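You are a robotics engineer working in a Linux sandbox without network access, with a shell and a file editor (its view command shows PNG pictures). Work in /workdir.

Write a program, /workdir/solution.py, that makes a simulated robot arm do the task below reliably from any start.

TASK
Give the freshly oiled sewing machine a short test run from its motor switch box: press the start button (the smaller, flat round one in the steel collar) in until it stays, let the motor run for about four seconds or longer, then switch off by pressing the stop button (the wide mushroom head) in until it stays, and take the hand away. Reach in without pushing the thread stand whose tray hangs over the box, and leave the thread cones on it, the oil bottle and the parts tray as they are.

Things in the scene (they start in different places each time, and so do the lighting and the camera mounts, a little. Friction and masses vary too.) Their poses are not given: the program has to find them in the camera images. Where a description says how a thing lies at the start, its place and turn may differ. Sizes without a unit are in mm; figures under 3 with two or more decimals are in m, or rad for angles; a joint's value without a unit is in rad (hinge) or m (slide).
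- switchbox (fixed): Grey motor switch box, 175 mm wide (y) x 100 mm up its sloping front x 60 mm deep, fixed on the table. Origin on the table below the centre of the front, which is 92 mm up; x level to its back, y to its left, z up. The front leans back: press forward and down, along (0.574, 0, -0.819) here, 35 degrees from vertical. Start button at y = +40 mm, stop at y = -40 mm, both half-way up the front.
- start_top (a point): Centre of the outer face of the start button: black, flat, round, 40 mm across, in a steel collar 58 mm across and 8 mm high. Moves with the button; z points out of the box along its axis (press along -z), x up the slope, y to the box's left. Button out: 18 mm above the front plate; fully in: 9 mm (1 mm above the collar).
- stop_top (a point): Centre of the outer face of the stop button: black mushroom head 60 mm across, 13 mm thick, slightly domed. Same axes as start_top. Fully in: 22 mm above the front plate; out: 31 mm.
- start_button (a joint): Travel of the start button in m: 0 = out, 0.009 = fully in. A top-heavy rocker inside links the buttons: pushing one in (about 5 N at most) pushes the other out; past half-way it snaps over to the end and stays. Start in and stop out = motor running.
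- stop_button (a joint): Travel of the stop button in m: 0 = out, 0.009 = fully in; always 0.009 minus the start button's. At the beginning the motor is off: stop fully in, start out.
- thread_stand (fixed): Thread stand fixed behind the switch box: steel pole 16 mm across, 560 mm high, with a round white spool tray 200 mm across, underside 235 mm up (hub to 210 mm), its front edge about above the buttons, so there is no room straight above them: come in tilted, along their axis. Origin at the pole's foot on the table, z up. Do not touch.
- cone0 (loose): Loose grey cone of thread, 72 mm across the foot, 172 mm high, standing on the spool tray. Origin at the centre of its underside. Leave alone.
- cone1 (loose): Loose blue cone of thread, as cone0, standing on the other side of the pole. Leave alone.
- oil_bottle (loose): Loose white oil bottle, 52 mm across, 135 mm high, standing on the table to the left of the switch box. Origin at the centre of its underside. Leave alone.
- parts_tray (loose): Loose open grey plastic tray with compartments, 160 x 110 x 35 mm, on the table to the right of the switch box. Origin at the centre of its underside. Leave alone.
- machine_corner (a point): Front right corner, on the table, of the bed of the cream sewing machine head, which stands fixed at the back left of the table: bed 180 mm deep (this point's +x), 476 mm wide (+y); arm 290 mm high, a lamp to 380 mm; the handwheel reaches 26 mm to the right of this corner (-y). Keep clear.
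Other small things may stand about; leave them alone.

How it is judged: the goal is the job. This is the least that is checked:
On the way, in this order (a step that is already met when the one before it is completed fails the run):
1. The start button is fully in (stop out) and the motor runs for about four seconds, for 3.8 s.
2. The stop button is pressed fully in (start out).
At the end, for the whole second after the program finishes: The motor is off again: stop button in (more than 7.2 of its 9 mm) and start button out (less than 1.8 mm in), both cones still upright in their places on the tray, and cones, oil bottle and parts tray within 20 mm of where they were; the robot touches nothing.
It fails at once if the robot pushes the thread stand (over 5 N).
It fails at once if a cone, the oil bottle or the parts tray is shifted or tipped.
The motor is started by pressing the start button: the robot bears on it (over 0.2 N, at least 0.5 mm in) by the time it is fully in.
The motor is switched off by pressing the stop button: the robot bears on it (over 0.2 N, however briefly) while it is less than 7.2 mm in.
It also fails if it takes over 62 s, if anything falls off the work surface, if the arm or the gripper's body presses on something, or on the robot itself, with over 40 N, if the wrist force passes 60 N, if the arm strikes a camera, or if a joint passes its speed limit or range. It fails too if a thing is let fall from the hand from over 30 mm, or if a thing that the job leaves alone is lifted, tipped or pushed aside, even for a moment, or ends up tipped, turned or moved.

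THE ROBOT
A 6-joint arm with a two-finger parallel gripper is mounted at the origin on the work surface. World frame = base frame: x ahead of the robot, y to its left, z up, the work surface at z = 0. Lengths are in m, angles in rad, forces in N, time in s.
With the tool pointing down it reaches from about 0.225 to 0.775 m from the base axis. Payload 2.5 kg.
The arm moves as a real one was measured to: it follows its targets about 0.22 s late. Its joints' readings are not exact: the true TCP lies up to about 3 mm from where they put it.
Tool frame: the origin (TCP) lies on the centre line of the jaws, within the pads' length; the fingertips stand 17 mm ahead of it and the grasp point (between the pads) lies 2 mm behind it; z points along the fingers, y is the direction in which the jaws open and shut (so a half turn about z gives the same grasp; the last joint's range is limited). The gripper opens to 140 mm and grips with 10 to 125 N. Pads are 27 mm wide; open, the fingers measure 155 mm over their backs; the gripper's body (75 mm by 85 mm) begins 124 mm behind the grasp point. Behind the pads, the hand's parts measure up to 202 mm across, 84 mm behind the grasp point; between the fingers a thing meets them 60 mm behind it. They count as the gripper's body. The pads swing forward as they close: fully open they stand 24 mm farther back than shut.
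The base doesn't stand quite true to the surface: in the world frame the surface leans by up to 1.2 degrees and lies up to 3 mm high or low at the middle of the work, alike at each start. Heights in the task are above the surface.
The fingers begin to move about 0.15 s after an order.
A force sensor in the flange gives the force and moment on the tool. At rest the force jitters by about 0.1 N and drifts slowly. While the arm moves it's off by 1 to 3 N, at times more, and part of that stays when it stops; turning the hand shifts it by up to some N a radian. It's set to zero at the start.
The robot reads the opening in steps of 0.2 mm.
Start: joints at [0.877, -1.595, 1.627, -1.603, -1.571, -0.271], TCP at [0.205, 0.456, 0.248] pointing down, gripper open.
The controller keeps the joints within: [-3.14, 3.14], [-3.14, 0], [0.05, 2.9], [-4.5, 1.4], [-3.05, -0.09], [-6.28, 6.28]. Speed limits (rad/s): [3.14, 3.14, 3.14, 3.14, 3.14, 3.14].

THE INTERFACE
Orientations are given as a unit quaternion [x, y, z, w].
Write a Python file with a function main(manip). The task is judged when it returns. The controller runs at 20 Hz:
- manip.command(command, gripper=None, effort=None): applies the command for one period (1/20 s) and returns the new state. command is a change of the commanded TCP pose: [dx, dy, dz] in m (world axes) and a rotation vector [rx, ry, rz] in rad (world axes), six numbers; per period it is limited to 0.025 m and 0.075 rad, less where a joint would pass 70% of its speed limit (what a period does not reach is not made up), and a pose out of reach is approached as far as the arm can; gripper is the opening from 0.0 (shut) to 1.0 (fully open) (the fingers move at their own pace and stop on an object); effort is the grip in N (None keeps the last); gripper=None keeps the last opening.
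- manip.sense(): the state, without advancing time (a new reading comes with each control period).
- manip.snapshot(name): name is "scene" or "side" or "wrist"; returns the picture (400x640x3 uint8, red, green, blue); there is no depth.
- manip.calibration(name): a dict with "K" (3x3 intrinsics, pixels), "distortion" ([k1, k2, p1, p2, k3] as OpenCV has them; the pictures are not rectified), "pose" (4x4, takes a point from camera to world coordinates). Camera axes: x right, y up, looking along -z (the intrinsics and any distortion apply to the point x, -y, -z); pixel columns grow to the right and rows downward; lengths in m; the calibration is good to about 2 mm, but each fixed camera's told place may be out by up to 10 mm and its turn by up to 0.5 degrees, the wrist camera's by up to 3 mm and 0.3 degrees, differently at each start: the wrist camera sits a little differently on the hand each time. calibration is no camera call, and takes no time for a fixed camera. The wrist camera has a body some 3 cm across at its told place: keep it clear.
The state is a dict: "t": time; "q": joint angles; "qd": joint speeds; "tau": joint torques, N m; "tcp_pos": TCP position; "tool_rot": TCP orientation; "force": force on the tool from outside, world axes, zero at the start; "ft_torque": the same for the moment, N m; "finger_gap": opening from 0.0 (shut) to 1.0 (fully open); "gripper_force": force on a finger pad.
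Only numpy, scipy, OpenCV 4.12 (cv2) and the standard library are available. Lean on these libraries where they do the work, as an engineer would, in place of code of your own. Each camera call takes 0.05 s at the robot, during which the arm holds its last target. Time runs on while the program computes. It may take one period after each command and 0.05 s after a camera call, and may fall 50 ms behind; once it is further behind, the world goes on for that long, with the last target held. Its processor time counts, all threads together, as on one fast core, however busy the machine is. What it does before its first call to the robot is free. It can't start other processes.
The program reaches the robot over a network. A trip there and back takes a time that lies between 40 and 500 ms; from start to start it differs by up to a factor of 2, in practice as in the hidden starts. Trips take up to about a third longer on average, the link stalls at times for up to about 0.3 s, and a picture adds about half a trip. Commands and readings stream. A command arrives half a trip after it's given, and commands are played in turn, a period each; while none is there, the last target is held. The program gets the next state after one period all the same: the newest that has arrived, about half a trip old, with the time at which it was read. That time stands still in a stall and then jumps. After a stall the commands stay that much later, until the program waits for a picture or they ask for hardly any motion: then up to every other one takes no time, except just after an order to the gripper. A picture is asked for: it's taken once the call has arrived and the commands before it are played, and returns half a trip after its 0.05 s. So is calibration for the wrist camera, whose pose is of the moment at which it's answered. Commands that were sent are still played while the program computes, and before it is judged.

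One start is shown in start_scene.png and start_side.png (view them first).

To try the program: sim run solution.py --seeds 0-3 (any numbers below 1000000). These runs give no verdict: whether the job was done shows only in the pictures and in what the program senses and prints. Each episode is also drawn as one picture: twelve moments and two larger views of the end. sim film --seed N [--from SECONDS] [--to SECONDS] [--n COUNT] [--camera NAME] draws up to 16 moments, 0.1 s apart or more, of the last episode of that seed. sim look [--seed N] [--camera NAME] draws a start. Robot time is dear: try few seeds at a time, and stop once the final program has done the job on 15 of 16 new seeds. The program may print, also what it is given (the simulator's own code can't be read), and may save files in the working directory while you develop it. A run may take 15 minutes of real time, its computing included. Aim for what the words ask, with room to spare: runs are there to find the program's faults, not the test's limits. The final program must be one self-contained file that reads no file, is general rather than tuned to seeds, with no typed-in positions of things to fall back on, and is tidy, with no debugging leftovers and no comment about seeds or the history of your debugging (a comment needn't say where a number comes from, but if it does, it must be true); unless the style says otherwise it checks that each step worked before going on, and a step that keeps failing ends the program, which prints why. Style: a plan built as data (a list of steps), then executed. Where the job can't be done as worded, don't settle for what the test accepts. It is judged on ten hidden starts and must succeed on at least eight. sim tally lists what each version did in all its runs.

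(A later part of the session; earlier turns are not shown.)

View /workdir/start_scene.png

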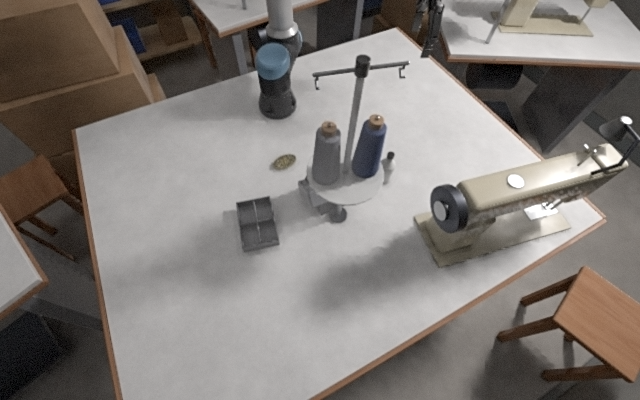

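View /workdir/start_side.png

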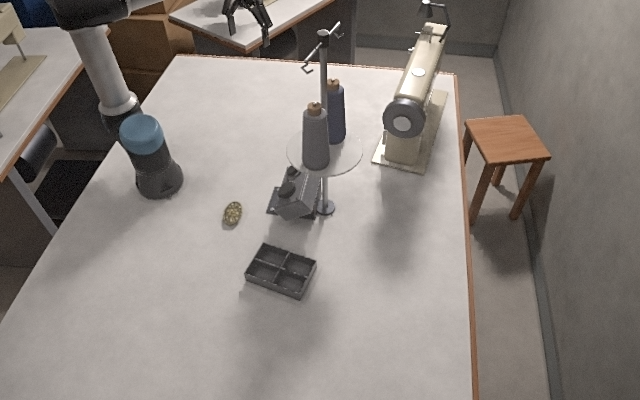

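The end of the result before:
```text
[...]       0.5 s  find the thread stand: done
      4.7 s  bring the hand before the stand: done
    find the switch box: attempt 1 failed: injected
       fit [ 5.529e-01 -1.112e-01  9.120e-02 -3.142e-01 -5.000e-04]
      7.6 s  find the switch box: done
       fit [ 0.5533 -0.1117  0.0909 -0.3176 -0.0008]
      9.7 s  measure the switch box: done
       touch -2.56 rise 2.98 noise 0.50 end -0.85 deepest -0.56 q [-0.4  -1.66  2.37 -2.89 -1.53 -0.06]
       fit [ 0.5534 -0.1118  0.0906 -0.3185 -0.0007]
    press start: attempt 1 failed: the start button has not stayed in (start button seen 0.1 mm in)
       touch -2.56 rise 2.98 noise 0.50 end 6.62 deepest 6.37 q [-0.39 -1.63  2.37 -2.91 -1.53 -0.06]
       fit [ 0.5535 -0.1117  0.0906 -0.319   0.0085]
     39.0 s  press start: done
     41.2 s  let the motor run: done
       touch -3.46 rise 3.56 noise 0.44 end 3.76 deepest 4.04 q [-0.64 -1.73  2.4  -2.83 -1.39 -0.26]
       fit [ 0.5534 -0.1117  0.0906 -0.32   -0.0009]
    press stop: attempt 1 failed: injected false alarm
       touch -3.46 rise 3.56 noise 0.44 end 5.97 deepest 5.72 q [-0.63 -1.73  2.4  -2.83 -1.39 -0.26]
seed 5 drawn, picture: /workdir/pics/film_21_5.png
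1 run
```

```bash
cd /workdir; sim run solution.py --seeds 100-107 | grep -v -E "printed:|find the|bring the|measure the sw.*done|let the" 
```

```bash
cd /workdir; cat solution.py
```

```text
seed 100: ran (32.41 s, 0.68 s of it while the program computed)
  peaks (forces smoothed over 0.04 s; joint_speed as a share of its limit): {'wrist_N': 3.53, 'joint_speed': 0.33}
     17.5 s  press start: done
     29.4 s  press stop: done
     30.9 s  take the hand away: done
seed 101: ran (33.02 s, 0.68 s of it while the program computed)
  peaks (forces smoothed over 0.04 s; joint_speed as a share of its limit): {'wrist_N': 3.56, 'joint_speed': 0.24}
     17.9 s  press start: done
     29.7 s  press stop: done
     31.5 s  take the hand away: done
seed 102: ran (31.97 s, 0.68 s of it while the program computed)
  peaks (forces smoothed over 0.04 s; joint_speed as a share of its limit): {'wrist_N': 3.56, 'joint_speed': 0.25}
     17.6 s  press start: done
     28.9 s  press stop: done
     30.4 s  take the hand away: done
seed 103: ran (32.3 s, 0.88 s of it while the program computed)
  peaks (forces smoothed over 0.04 s; joint_speed as a share of its limit): {'wrist_N': 3.55, 'joint_speed': 0.27}
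     17.6 s  press start: done
     28.9 s  press stop: done
     30.9 s  take the hand away: done
seed 104: ran (32.93 s, 0.58 s of it while the program computed)
  peaks (forces smoothed over 0.04 s; joint_speed as a share of its limit): {'wrist_N': 3.53, 'joint_speed': 0.27}
     17.9 s  press start: done
     29.9 s  press stop: done
     31.4 s  take the hand away: done
seed 105: ran (31.26 s, 0.61 s of it while the program computed)
  peaks (forces smoothed over 0.04 s; joint_speed as a share of its limit): {'wrist_N': 3.53, 'joint_speed': 0.27}
     16.5 s  press start: done
     28.2 s  press stop: done
     29.8 s  take the hand away: done
seed 106: ran (33.29 s, 0.68 s of it while the program computed)
  peaks (forces smoothed over 0.04 s; joint_speed as a share of its limit): {'wrist_N': 3.57, 'joint_speed': 0.23}
     18.1 s  press start: done
     30.1 s  press stop: done
     31.8 s  take the hand away: done
seed 107: ran (31.25 s, 0.57 s of it while the program computed)
  peaks (forces smoothed over 0.04 s; joint_speed as a share of its limit): {'wrist_N': 3.54, 'joint_speed': 0.28}
     16.7 s  press start: done
     28.0 s  press stop: done
     29.8 s  take the hand away: done
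seed 100 drawn, picture: /workdir/pics/film_29_100.png
seed 101 drawn, picture: /workdir/pics/film_29_101.png
seed 102 drawn, picture: /workdir/pics/film_29_102.png
seed 103 drawn, picture: /workdir/pics/film_29_103.png
seed 104 drawn, picture: /workdir/pics/film_29_104.png
seed 105 drawn, picture: /workdir/pics/film_29_105.png
seed 106 drawn, picture: /workdir/pics/film_29_106.png
seed 107 drawn, picture: /workdir/pics/film_29_107.png
8 run
```

```text
"""Test run of a sewing machine: press start, let the motor run, press stop.

The fixed cameras find the thread stand by its blue cone. The wrist camera then finds the
switch box under it. The shut fingertips press each button along its axis, by feel, and
the wrist camera confirms that the button has stayed in.
"""
from collections import namedtuple

import cv2
import numpy as np
from scipy.optimize import least_squares
from scipy.spatial.transform import Rotation

Button = namedtuple("Button", "name y radius out_height start_travel")
View = namedtuple("View", "image calibration")
Box = namedtuple("Box", "x y z yaw travel")   # front's centre, heading, start button's travel

# The switch box. Its "front frame" sits at the centre of the front plate:
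# x up the slope, y to the box's left, z out of the box.
SLOPE = np.radians(35)
FRONT_HEIGHT = 0.092
PLATE_EDGE = (0.050, 0.0856, -0.005)    # half sizes and level of the plate's rounded edge, as seen
COLLAR_HEIGHT = 0.008
STROKE = 0.009
# Radii are as seen; start_travel is the start button's travel when this button is in.
START = Button("start", 0.040, 0.020, 0.018, STROKE)
STOP = Button("stop", -0.040, 0.029, 0.031, 0.0)
STOP_RIM = (0.003, 0.013)               # the mushroom's rim, below the top of its dome

CONE_BODY = (0.26, 0.37)                # heights of the wound part of a cone on the tray
CONE_TO_BOX = (-0.11, -0.04, 0)         # rough offset, only to aim the camera

# Motion.
PERIOD = 0.05
TIP = 0.017                             # fingertips ahead of the TCP
SPEED, TURN_SPEED = 0.30, 0.6           # means over a move, m/s and rad/s
BUMP_FORCE = 25.0
LOOK_TILT = np.radians(25)
LOOK_OFFSET = (-0.085, 0, 0.05)         # fingertips from the front's centre, level axes of the box
SURVEY_GAP, SURVEY_HEIGHT = 0.13, 0.23  # fingertips before the box, for the first look
NEXT_VIEWPOINT = (0, 0.1, -0.02)        # change of radius, bearing and height after a failed look
MIN_RADIUS = 0.33                       # keeps the tilted wrist away from the base axis

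# Pressing. Depths count along the button's axis from where the camera puts its face.
STANDOFF = 0.014
PRESS_SPEED = 0.004
SEARCH_DEPTH = 0.006                    # deepest point while no touch has been felt
MAX_LEAD = 0.005                        # command ahead of the last reading, until the touch
PUSH = 0.0075                           # past the touch: beyond the snap, short of the hard end stop
CREEP = 0.00025                         # command ahead of the last reading when seeking the end stop
TOUCH_RISE, END_STOP_FORCE = 1.5, 8.0

RUN_TIME = 4.2
ATTEMPTS = 3


class StepFailed(Exception):
    """A step did not have its intended result."""


class Bumped(Exception):
    """The hand met something on a free move; trying again would push it further."""


# ---------------------------------------------------------------- vision

def project(calibration, points):
    """Pixels of world points (..., 3); vectorised for the large search grids."""
    pose, K = calibration["pose"], calibration["K"]
    k1, k2, _, _, k3 = calibration["distortion"]
    local = (points - pose[:3, 3]) @ pose[:3, :3]
    flat = local[..., :2] * [1, -1] / np.maximum(-local[..., 2:], 1e-3)
    r2 = np.minimum((flat ** 2).sum(-1, keepdims=True), 2.0)
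    return flat * (1 + r2 * (k1 + r2 * (k2 + r2 * k3))) * np.diag(K)[:2] + K[:2, 2]


def sample(picture, pixels, outside=cv2.BORDER_REPLICATE):
    """Values of a one-channel picture at an (n, m, 2) array of pixels."""
    return cv2.remap(picture, pixels.astype(np.float32), None, cv2.INTER_LINEAR, borderMode=outside)


def grey(image, blur):
    return cv2.GaussianBlur(cv2.cvtColor(image, cv2.COLOR_RGB2GRAY).astype(np.float32), (0, 0), blur)


def blueness(image):
    rgb = cv2.GaussianBlur(image.astype(np.float32), (0, 0), 1.5)
    rgb *= 128 / np.percentile(rgb[::4, ::4], 75, axis=(0, 1))     # the table is white
    blue = (rgb[..., 2] - rgb[..., :2].max(axis=2)) / (rgb.sum(axis=2) + 30)
    return cv2.GaussianBlur(np.clip(blue, 0, 0.15), (0, 0), 4)


def find_blue_cone(views):
    """The place (x, y) within the arm's reach where every view shows a blue cone."""
    places = np.mgrid[-0.9:0.9:0.01, -0.9:0.9:0.01].reshape(2, -1).T
    reach = np.hypot(*places.T)
    places = places[(reach > 0.35) & (reach < 0.9)]
    axes = np.zeros((len(places), 6, 3))
    axes[..., :2], axes[..., 2] = places[:, None], np.linspace(*CONE_BODY, 6)
    score = np.prod([sample(blueness(v.image), project(v.calibration, axes),
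                            cv2.BORDER_CONSTANT).mean(axis=1) for v in views], axis=0)
    best = places[score.argmax()]
    rival = score[np.hypot(*(places - best).T) > 0.15].max()
    if score.max() <= 1.5 * rival:
        raise StepFailed("the blue cone does not stand out in the fixed cameras")
    return best


def front_axes(yaw):
    """The front frame's axes, as columns in the world."""
    return Rotation.from_euler("ZY", [yaw, -SLOPE]).as_matrix()


def outline(box, eye):
    """Edges of the box as seen from `eye`, in the front frame.

    Returns points, their outward normals, and whether each is known to be darker inside.
    """
    eye = (eye - box[:3]) @ front_axes(box.yaw)
    parts = []

    def cylinder(y, radius, low, high, count):
        angle = np.linspace(0, 2 * np.pi, count, endpoint=False)
        normals = np.c_[np.cos(angle), np.sin(angle), np.zeros(count)]
        points = [0, y, 0] + radius * normals
        side_shows = ((eye - points) * normals).sum(axis=1) > 0
        points[:, 2] = np.where(side_shows, low, high)
        parts.append((points, normals, np.full(count, True)))

    def line(first, last, normal, count, dark):
        parts.append((np.linspace(first, last, count), np.tile(normal, (count, 1)), np.full(count, dark)))

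    stop_top = STOP.out_height - STROKE + box.travel
    cylinder(STOP.y, STOP.radius, stop_top - STOP_RIM[1], stop_top - STOP_RIM[0], 60)
    cylinder(START.y, START.radius, COLLAR_HEIGHT, START.out_height - box.travel, 36)
    up, left, level = PLATE_EDGE
    for y in (left, -left):
        line([-0.8 * up, y, level], [0.8 * up, y, level], [0, np.sign(y), 0], 24, True)
    line([-up, -0.9 * left, level], [-up, 0.9 * left, level], [-1, 0, 0], 36, False)
    return [np.concatenate(column) for column in zip(*parts)]


def search_box(view, centre, heading):
    """Grid search around a rough place for the pose whose outline shows most contrast."""
    picture = np.log(grey(view.image, 1.5) + 10)
    places = np.mgrid[-0.1:0.1:0.004, -0.1:0.1:0.004, 0:1].reshape(3, -1).T + [*centre, FRONT_HEIGHT]
    found = []
    for yaw in heading + np.radians(np.arange(-55, 56, 5)):
        points, normals, dark = outline(Box(*centre, FRONT_HEIGHT, yaw, 0), view.calibration["pose"][:3, 3])
        points, normals = points[dark][::3], normals[dark][::3]
        outer, inner = (sample(picture, project(view.calibration, places[:, None] +
                                                (points + gap * normals) @ front_axes(yaw).T))
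                        for gap in (0.004, -0.004))
        score = np.clip(outer - inner, -0.25, 0.25).mean(axis=1)
        found.append((score.max(), Box(*places[score.argmax()], yaw, 0.0)))
    return max(found)[1]


def find_edges(view, box, span):
    """Pixels of the strongest edge within `span` px across the outline, and its normals there."""
    points, normals, dark = outline(box, view.calibration["pose"][:3, 3])
    pixels, ahead = (project(view.calibration, p @ front_axes(box.yaw).T + box[:3])
                     for p in (points, points + 0.001 * normals))
    across = (ahead - pixels) / np.linalg.norm(ahead - pixels, axis=1, keepdims=True)
    offsets = np.arange(-span, span + 0.1, 0.25)
    lines = pixels[:, None] + offsets[:, None] * across[:, None]
    picture = grey(view.image, 0.8)
    rise = sample(picture, lines + 0.75 * across[:, None]) - sample(picture, lines - 0.75 * across[:, None])
    rise = np.where(dark[:, None], rise, np.abs(rise))
    peak = rise.argmax(axis=1)
    seen = (rise.max(axis=1) > 3) & (peak > 0) & (peak < len(offsets) - 1)
    return lines[np.arange(len(lines)), peak], across, seen


def fit_box(view, box):
    """Refines the box's pose and the buttons' travel on the edges in the picture."""
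    eye = view.calibration["pose"][:3, 3]
    for span in (8, 6, 4, 3, 3):
        pixels, across, seen = find_edges(view, box, span)

        def misfit(values):
            trial = Box(*values)
            points = outline(trial, eye)[0] @ front_axes(trial.yaw).T + trial[:3]
            return ((project(view.calibration, points) - pixels) * across).sum(axis=1)[seen]

        if seen.mean() < 0.3:
            raise StepFailed("the switch box's edges do not show in the picture")
        fit = least_squares(misfit, box, loss="cauchy", f_scale=0.7,
                            x_scale=[1, 1, 1, 10, 1], max_nfev=15)
        box = Box(*fit.x)
    share = (np.abs(fit.fun) < 1.2).sum() / len(seen)
    if share < 0.5 or abs(box.z - FRONT_HEIGHT) > 0.02:
        raise StepFailed(f"no switch box recognised ({share:.0%} of the outline fits, height {box.z:.3f} m)")
    return box


# ---------------------------------------------------------------- motion

def tool_rotation(yaw, tilt):
    """Fingers down and tilted forward along the heading, the camera on the upper side."""
    return Rotation.from_euler("ZYX", [yaw, -tilt, np.pi])


def to_polar(point):
    return np.array([np.hypot(point[0], point[1]), np.arctan2(point[1], point[0]), point[2]])


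def from_polar(radius, bearing, height):
    return np.array([radius * np.cos(bearing), radius * np.sin(bearing), height])


class Arm:
    """Commands the pose of the shut fingertips."""

    def __init__(self, manip):
        self.manip = manip
        self.state = manip.sense()
        self.tip, self.rotation = self.measured()

    def measured(self):
        rotation = Rotation.from_quat(self.state["tool_rot"])
        return self.state["tcp_pos"] + rotation.apply([0, 0, TIP]), rotation

    def command(self, tip, rotation):
        shift = tip - rotation.apply([0, 0, TIP]) - self.tip + self.rotation.apply([0, 0, TIP])
        turn = (rotation * self.rotation.inv()).as_rotvec()
        self.state = self.manip.command(np.r_[shift, turn])
        self.tip, self.rotation = tip, rotation

    def hold(self):
        self.command(self.tip, self.rotation)

    def shut_fingers(self):
        self.state = self.manip.command(np.zeros(6), gripper=0.0, effort=60)

    def glide(self, tip, rotation):
        """Streams a smooth move that curves around the base, without waiting for its end."""
        first, last, first_rotation = to_polar(self.tip), to_polar(tip), self.rotation
        turn = (rotation * first_rotation.inv()).as_rotvec()
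        duration = 0.5 + max(np.linalg.norm(tip - self.tip) / SPEED, np.linalg.norm(turn) / TURN_SPEED)
        force = self.state["force"]
        for phase in np.linspace(0, np.pi, int(duration / PERIOD) + 1)[1:]:
            share = (1 - np.cos(phase)) / 2
            self.command(from_polar(*(first + share * (last - first))),
                         Rotation.from_rotvec(share * turn) * first_rotation)
            if np.linalg.norm(self.state["force"]) > np.linalg.norm(force) + BUMP_FORCE:
                raise Bumped("the hand bumped into something")

    def settle(self):
        """Waits until the readings reach the commanded pose; False if they do not."""
        for _ in range(int(2.5 / PERIOD)):
            self.hold()
            tip, rotation = self.measured()
            if np.linalg.norm(tip - self.tip) < 0.0003 and (rotation * self.rotation.inv()).magnitude() < 0.002:
                return True
        return False

    def move(self, tip, rotation):
        self.glide(tip, rotation)
        if not self.settle():
            self.tip, self.rotation = self.measured()
            raise StepFailed("the arm did not reach its target")

    def look(self, camera):
        return View(self.manip.snapshot(camera), self.manip.calibration(camera))


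def find_touch(depths, forces):
    """The last depth before the sharpest rise of force, or None if there is no clear rise."""
    if len(forces) < 7:
        return None
    rise = np.correlate(forces, [-1 / 4] * 4 + [1 / 3] * 3)
    return depths[rise.argmax() + 3] if rise.max() > TOUCH_RISE else None


class Stroke:
    """The fingertips' travel along one button's axis."""

    def __init__(self, arm, box, button):
        axes = front_axes(box.yaw)
        self.arm, self.inward = arm, -axes[:, 2]
        self.face = box[:3] + axes @ [0, button.y, button.out_height]
        self.rotation = tool_rotation(box.yaw, SLOPE)
        self.deepest = None     # depth that an earlier press has shown to be free

    def point(self, depth):
        return self.face + depth * self.inward

    def depth(self):
        return (self.arm.measured()[0] - self.face) @ self.inward

    def force(self):
        return -self.arm.state["force"] @ self.inward

    def press(self):
        """Presses the button and backs off. A repeated press goes on to the end stop."""
        self.arm.move(self.point(-STANDOFF), self.rotation)
        try:
            self.push(to_end_stop=self.deepest is not None)
        finally:
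            self.arm.glide(self.point(-STANDOFF), self.rotation)

    def push(self, to_end_stop):
        """The end stop is too stiff to be met at speed with late readings, so the
        command advances only as far as the readings show to be free."""
        arm, target, reached = self.arm, -STANDOFF, self.deepest
        depths, forces, read_at = [], [], None
        for _ in range(int((20 if to_end_stop else 10) / PERIOD)):
            if arm.state["t"] != read_at:
                read_at = arm.state["t"]
                depths.append(self.depth())
                forces.append(self.force())
            if forces[-1] - forces[0] > END_STOP_FORCE:
                self.deepest = depths[-1] - CREEP
                return
            if to_end_stop:
                goal = SEARCH_DEPTH + STROKE
                free = max(reached, depths[-1] + CREEP)
            elif (touch := find_touch(depths, forces)) is None:
                goal, free = SEARCH_DEPTH, depths[-1] + MAX_LEAD
            else:
                goal = free = touch + PUSH
            if depths[-1] > goal - 0.0003:
                return
            self.deepest = target = max(target, min(target + PRESS_SPEED * PERIOD, goal, free))
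            arm.command(self.point(target), self.rotation)
        raise StepFailed("the press did not come to an end")


# ---------------------------------------------------------------- the job

class Job:
    """The steps of the plan. Each raises StepFailed unless it has worked."""

    def __init__(self, manip):
        self.arm = Arm(manip)
        self.rough_place = self.survey_pose = self.box = self.strokes = self.switched_at = None

    def find_stand(self):
        cone = find_blue_cone([self.arm.look("scene"), self.arm.look("side")])
        outward = Rotation.from_euler("z", np.arctan2(cone[1], cone[0]))
        self.rough_place = [*cone, 0] + outward.apply(CONE_TO_BOX)

    def approach(self):
        """Draws the hand in before swinging it round to the front of the stand."""
        radius, bearing, _ = to_polar(self.rough_place)
        radius = max(radius - SURVEY_GAP, MIN_RADIUS)
        self.survey_pose = from_polar(radius, bearing, SURVEY_HEIGHT), tool_rotation(bearing, LOOK_TILT)
        halfway = (to_polar(self.arm.tip)[1] + bearing) / 2
        self.arm.shut_fingers()
        self.arm.glide(from_polar(radius, halfway, SURVEY_HEIGHT), tool_rotation(halfway, LOOK_TILT / 2))
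        self.arm.move(*self.survey_pose)
        if self.arm.state["finger_gap"] > 0.02:
            raise StepFailed("the fingers did not shut")

    def find_box(self):
        view = self.arm.look("wrist")
        try:
            self.box = fit_box(view, search_box(view, self.rough_place[:2], to_polar(self.rough_place)[1]))
        except StepFailed:
            self.arm.move(from_polar(*(to_polar(self.arm.tip) + NEXT_VIEWPOINT)), self.arm.rotation)
            raise

    def inspect(self):
        """Fits the box in a picture taken from close before its front."""
        offset = Rotation.from_euler("z", self.box.yaw).apply(LOOK_OFFSET)
        self.arm.move(self.box[:3] + offset, tool_rotation(self.box.yaw, LOOK_TILT))
        return fit_box(self.arm.look("wrist"), self.box._replace(travel=STROKE / 2))

    def measure_box(self):
        box = self.inspect()
        if np.linalg.norm(np.subtract(box[:3], self.box[:3])) > 0.015:
            raise StepFailed("the near and the far view disagree on where the box is")
        self.box = box
        self.strokes = {button: Stroke(self.arm, box, button) for button in (START, STOP)}

    def press(self, button):
        self.strokes[button].press()
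        self.switched_at = self.arm.state["t"]
        travel = self.inspect().travel - self.box.travel    # the motor was off when the box was measured
        if abs(travel - button.start_travel) > 0.4 * STROKE:
            raise StepFailed(f"the {button.name} button has not stayed in "
                             f"(start button seen {1000 * travel:.1f} mm in)")

    def let_run(self):
        while self.arm.state["t"] < self.switched_at + RUN_TIME:
            self.arm.hold()

    def withdraw(self):
        self.arm.move(*self.survey_pose)


PLAN = [
    ("find the thread stand", Job.find_stand),
    ("bring the hand before the stand", Job.approach),
    ("find the switch box", Job.find_box),
    ("measure the switch box", Job.measure_box),
    ("press start", Job.press, START),
    ("let the motor run", Job.let_run),
    ("press stop", Job.press, STOP),
    ("take the hand away", Job.withdraw),
]


def main(manip):
    job = Job(manip)
    for name, action, *arguments in PLAN:
        for attempt in range(1, ATTEMPTS + 1):
            try:
                action(job, *arguments)
                break
            except StepFailed as reason:
                print(f"{name}: attempt {attempt} failed: {reason}")
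            except Bumped as reason:
                print(f"Giving up: could not {name}: {reason}.")
                return
        else:
            print(f"Giving up: could not {name}.")
            return
        print(f"{manip.sense()['t']:5.1f} s  {name}: done")
```

```bash
cd /workdir; sim run solution.py --seeds 108-115 | grep -v -E "printed:|(stand|box|run): done"; sim tally
python3 - <<'E'
import cv2,glob,numpy as np
T=[];S=[]
for s in range(100,116):
    im=cv2.imread(glob.glob(f'pics/film_*_{s}.png')[0]);T.append(cv2.resize(im[675:1125,:1200],None,fx=.5,fy=.5,interpolation=cv2.INTER_AREA)[:, :])
    S.append(np.hstack([im[675:915,130:470],im[735:975,720:980]]))
cv2.imwrite('pics/a.png',np.vstack([np.hstack(S[i:i+3]+[S[0]*0]*(3-len(S[i:i+3]))) for i in range(0,16,3)]))
E
```

View /workdir/pics/a.png

```text
seed 108: ran (31.65 s, 0.8 s of it while the program computed)
  peaks (forces smoothed over 0.04 s; joint_speed as a share of its limit): {'wrist_N': 3.54, 'joint_speed': 0.3}
     17.4 s  press start: done
     28.6 s  press stop: done
     30.1 s  take the hand away: done
seed 109: ran (32.22 s, 0.59 s of it while the program computed)
  peaks (forces smoothed over 0.04 s; joint_speed as a share of its limit): {'wrist_N': 3.53, 'joint_speed': 0.33}
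     17.5 s  press start: done
     29.2 s  press stop: done
     30.8 s  take the hand away: done
seed 110: ran (32.81 s, 0.91 s of it while the program computed)
  peaks (forces smoothed over 0.04 s; joint_speed as a share of its limit): {'wrist_N': 3.57, 'joint_speed': 0.25}
     17.6 s  press start: done
     29.9 s  press stop: done
     31.4 s  take the hand away: done
seed 111: ran (32.23 s, 0.8 s of it while the program computed)
  peaks (forces smoothed over 0.04 s; joint_speed as a share of its limit): {'wrist_N': 3.55, 'joint_speed': 0.28}
     17.5 s  press start: done
     28.9 s  press stop: done
     30.8 s  take the hand away: done
seed 112: ran (31.68 s, 0.6 s of it while the program computed)
  peaks (forces smoothed over 0.04 s; joint_speed as a share of its limit): {'wrist_N': 3.54, 'joint_speed': 0.26}
     17.1 s  press start: done
     28.6 s  press stop: done
     30.2 s  take the hand away: done
seed 113: ran (32.52 s, 0.77 s of it while the program computed)
  peaks (forces smoothed over 0.04 s; joint_speed as a share of its limit): {'wrist_N': 3.66, 'joint_speed': 0.28}
     17.8 s  press start: done
     29.0 s  press stop: done
     31.1 s  take the hand away: done
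seed 114: ran (32.2 s, 0.86 s of it while the program computed)
  peaks (forces smoothed over 0.04 s; joint_speed as a share of its limit): {'wrist_N': 3.54, 'joint_speed': 0.28}
     17.4 s  press start: done
     28.6 s  press stop: done
     30.8 s  take the hand away: done
seed 115: ran (3.13 s, 0.1 s of it while the program computed)
  peaks (forces smoothed over 0.04 s; joint_speed as a share of its limit): {'wrist_N': 0.03, 'joint_speed': 0.0}
    find the thread stand: attempt 1 failed: the blue cone does not stand out in the fixed cameras
    find the thread stand: attempt 2 failed: the blue cone does not stand out in the fixed cameras
    find the thread stand: attempt 3 failed: the blue cone does not stand out in the fixed cameras
    Giving up: could not find the thread stand.
seed 108 drawn, picture: /workdir/pics/film_37_108.png
seed 109 drawn, picture: /workdir/pics/film_37_109.png
seed 110 drawn, picture: /workdir/pics/film_37_110.png
seed 111 drawn, picture: /workdir/pics/film_37_111.png
seed 112 drawn, picture: /workdir/pics/film_37_112.png
seed 113 drawn, picture: /workdir/pics/film_37_113.png
seed 114 drawn, picture: /workdir/pics/film_37_114.png
8 run
version 1, probe.py: 6 runs, on seeds 0-5; peak wrist force 0 N, highest fall 0 mm, largest shift of a thing to be left alone 0 mm
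version 2, probe2.py: 6 runs, on seeds 0-5; peak wrist force 17 N, highest fall 0 mm, largest shift of a thing to be left alone 0 mm
version 3, probe3.py: 3 runs, on seeds 0-1,4; peak wrist force 61 N, highest fall 0 mm, largest shift of a thing to be left alone 0 mm
version 4, probe3.py: 1 runs, on seeds 0; peak wrist force 10 N, highest fall 0 mm, largest shift of a thing to be left alone 0 mm
version 5, dev.py: 4 runs, on seeds 1-4; peak wrist force 4 N, highest fall 0 mm, largest shift of a thing to be left alone 0 mm
version 6, dev.py: 1 runs, on seeds 5; peak wrist force 11 N, highest fall 0 mm, largest shift of a thing to be left alone 0 mm
version 7, solution.py as it stands: 16 runs, on seeds 100-115; peak wrist force 4 N, highest fall 0 mm, largest shift of a thing to be left alone 0 mm
Traceback (most recent call last):
  File "<stdin>", line 4, in <module>
IndexError: list index out of range
```

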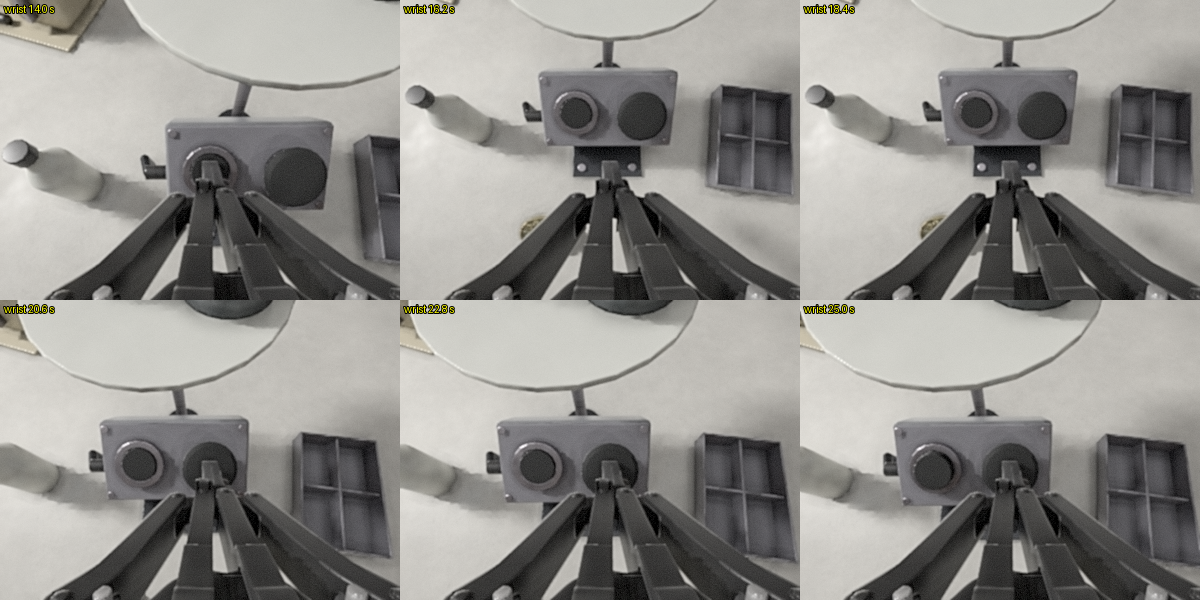

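```bash
cd /workdir; sim look --seed 115 --camera scene; cp pics/look_115.png pics/s1.png; sim look --seed 115 --camera side; cp $(ls -t pics/look*115*.png|head -1) pics/s2.png
python3 - <<'E'
import cv2,glob,numpy as np
S=[]
for s in range(100,115):
    im=cv2.imread(glob.glob(f'pics/film_*_{s}.png')[0])
    S.append(np.hstack([im[675:935,130:470],im[735:995,720:980]]))
cv2.imwrite('pics/a.png',np.vstack([np.hstack(S[i:i+3]) for i in range(0,15,3)]))
from solution import blueness
I=[cv2.imread(f'pics/s{k}.png') for k in(1,2)]
B=[cv2.cvtColor(np.clip(blueness(i[:,:,::-1].copy())*1700,0,255).astype(np.uint8),cv2.COLOR_GRAY2BGR) for i in I]
cv2.imwrite('pics/b.png',np.vstack([np.hstack(I),np.hstack(B)]))
E
```

View /workdir/pics/a.png

View /workdir/pics/b.png

```text
picture: /workdir/pics/look_2.png
picture: /workdir/pics/look_3.png
cp: cannot stat 'pics/look_115.png': No such file or directory
ls: cannot access 'pics/look*115*.png': No such file or directory
cp: missing destination file operand after 'pics/s2.png'
Try 'cp --help' for more information.
[ WARN:0@1.614] global loadsave.cpp:275 findDecoder imread_('pics/s1.png'): can't open/read file: check file path/integrity
[ WARN:0@1.614] global loadsave.cpp:275 findDecoder imread_('pics/s2.png'): can't open/read file: check file path/integrity
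Traceback (most recent call last):
  File "<stdin>", line 9, in <module>
TypeError: 'NoneType' object is not subscriptable
```

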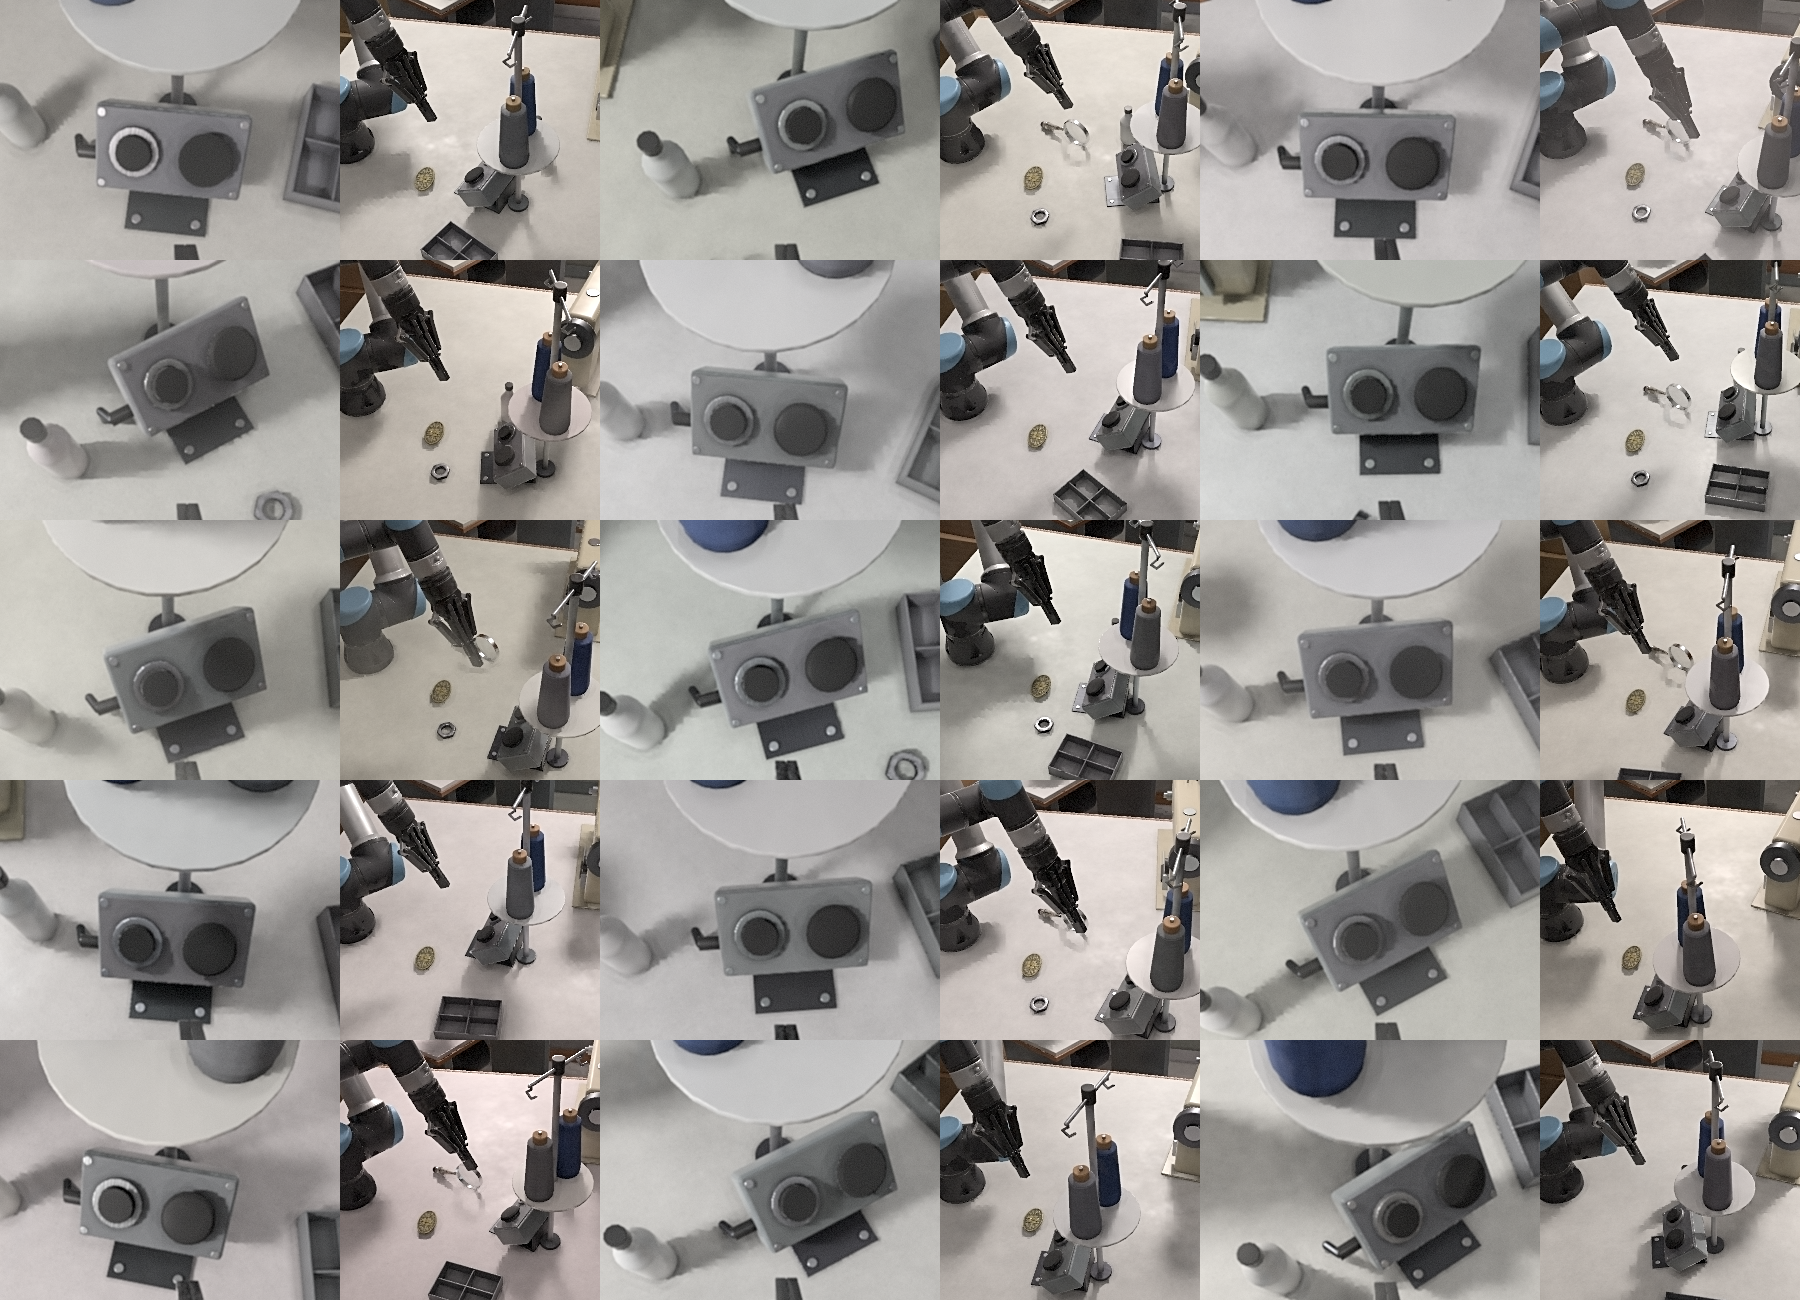

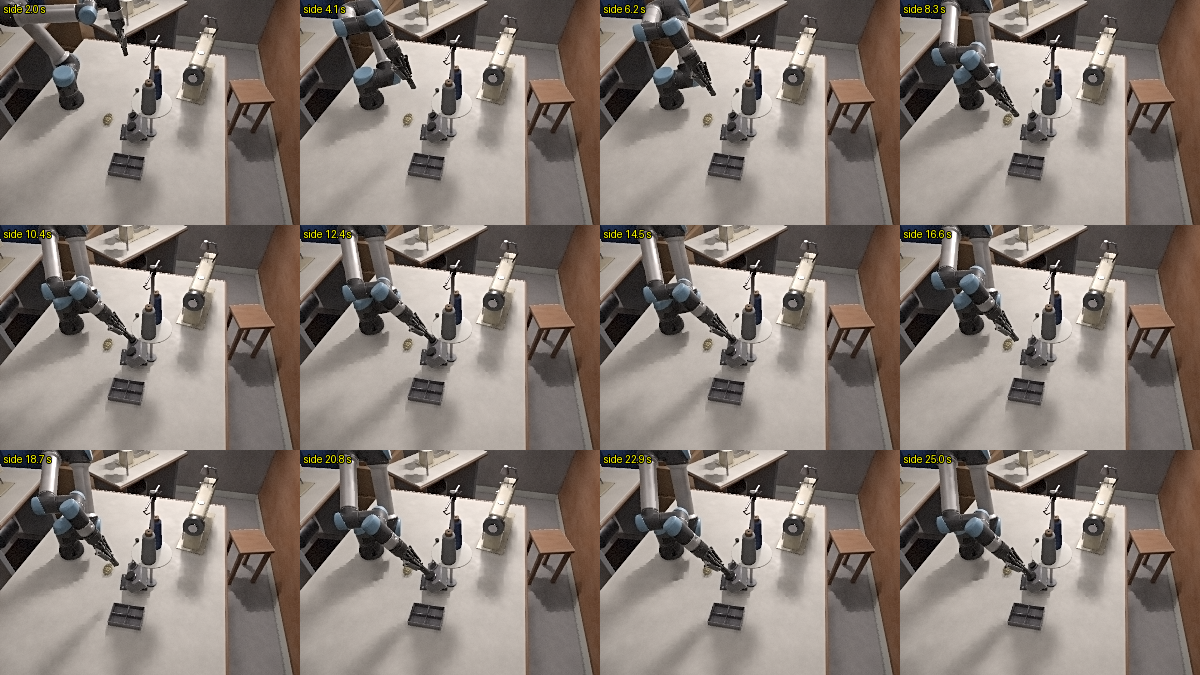

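```bash
cd /workdir; python3 - <<'E'
import cv2,numpy as np
from solution import blueness
I=[cv2.imread(f'pics/look_{k}.png') for k in(2,3)]
B=[cv2.cvtColor(np.clip(blueness(i[:,:,::-1].copy())*1700,0,255).astype(np.uint8),cv2.COLOR_GRAY2BGR) for i in I]
cv2.imwrite('pics/c.png',np.vstack([np.hstack(I),np.hstack(B)]))
E
```

View /workdir/pics/c.png

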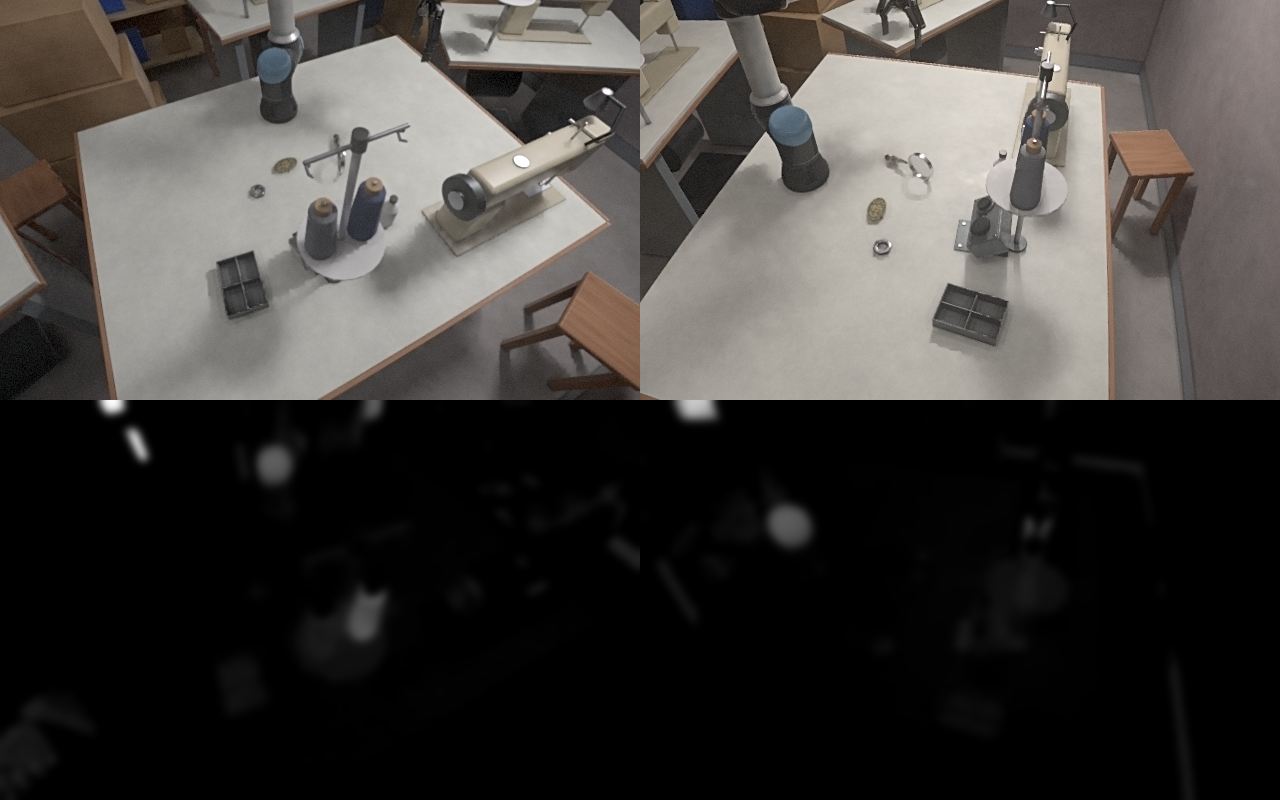

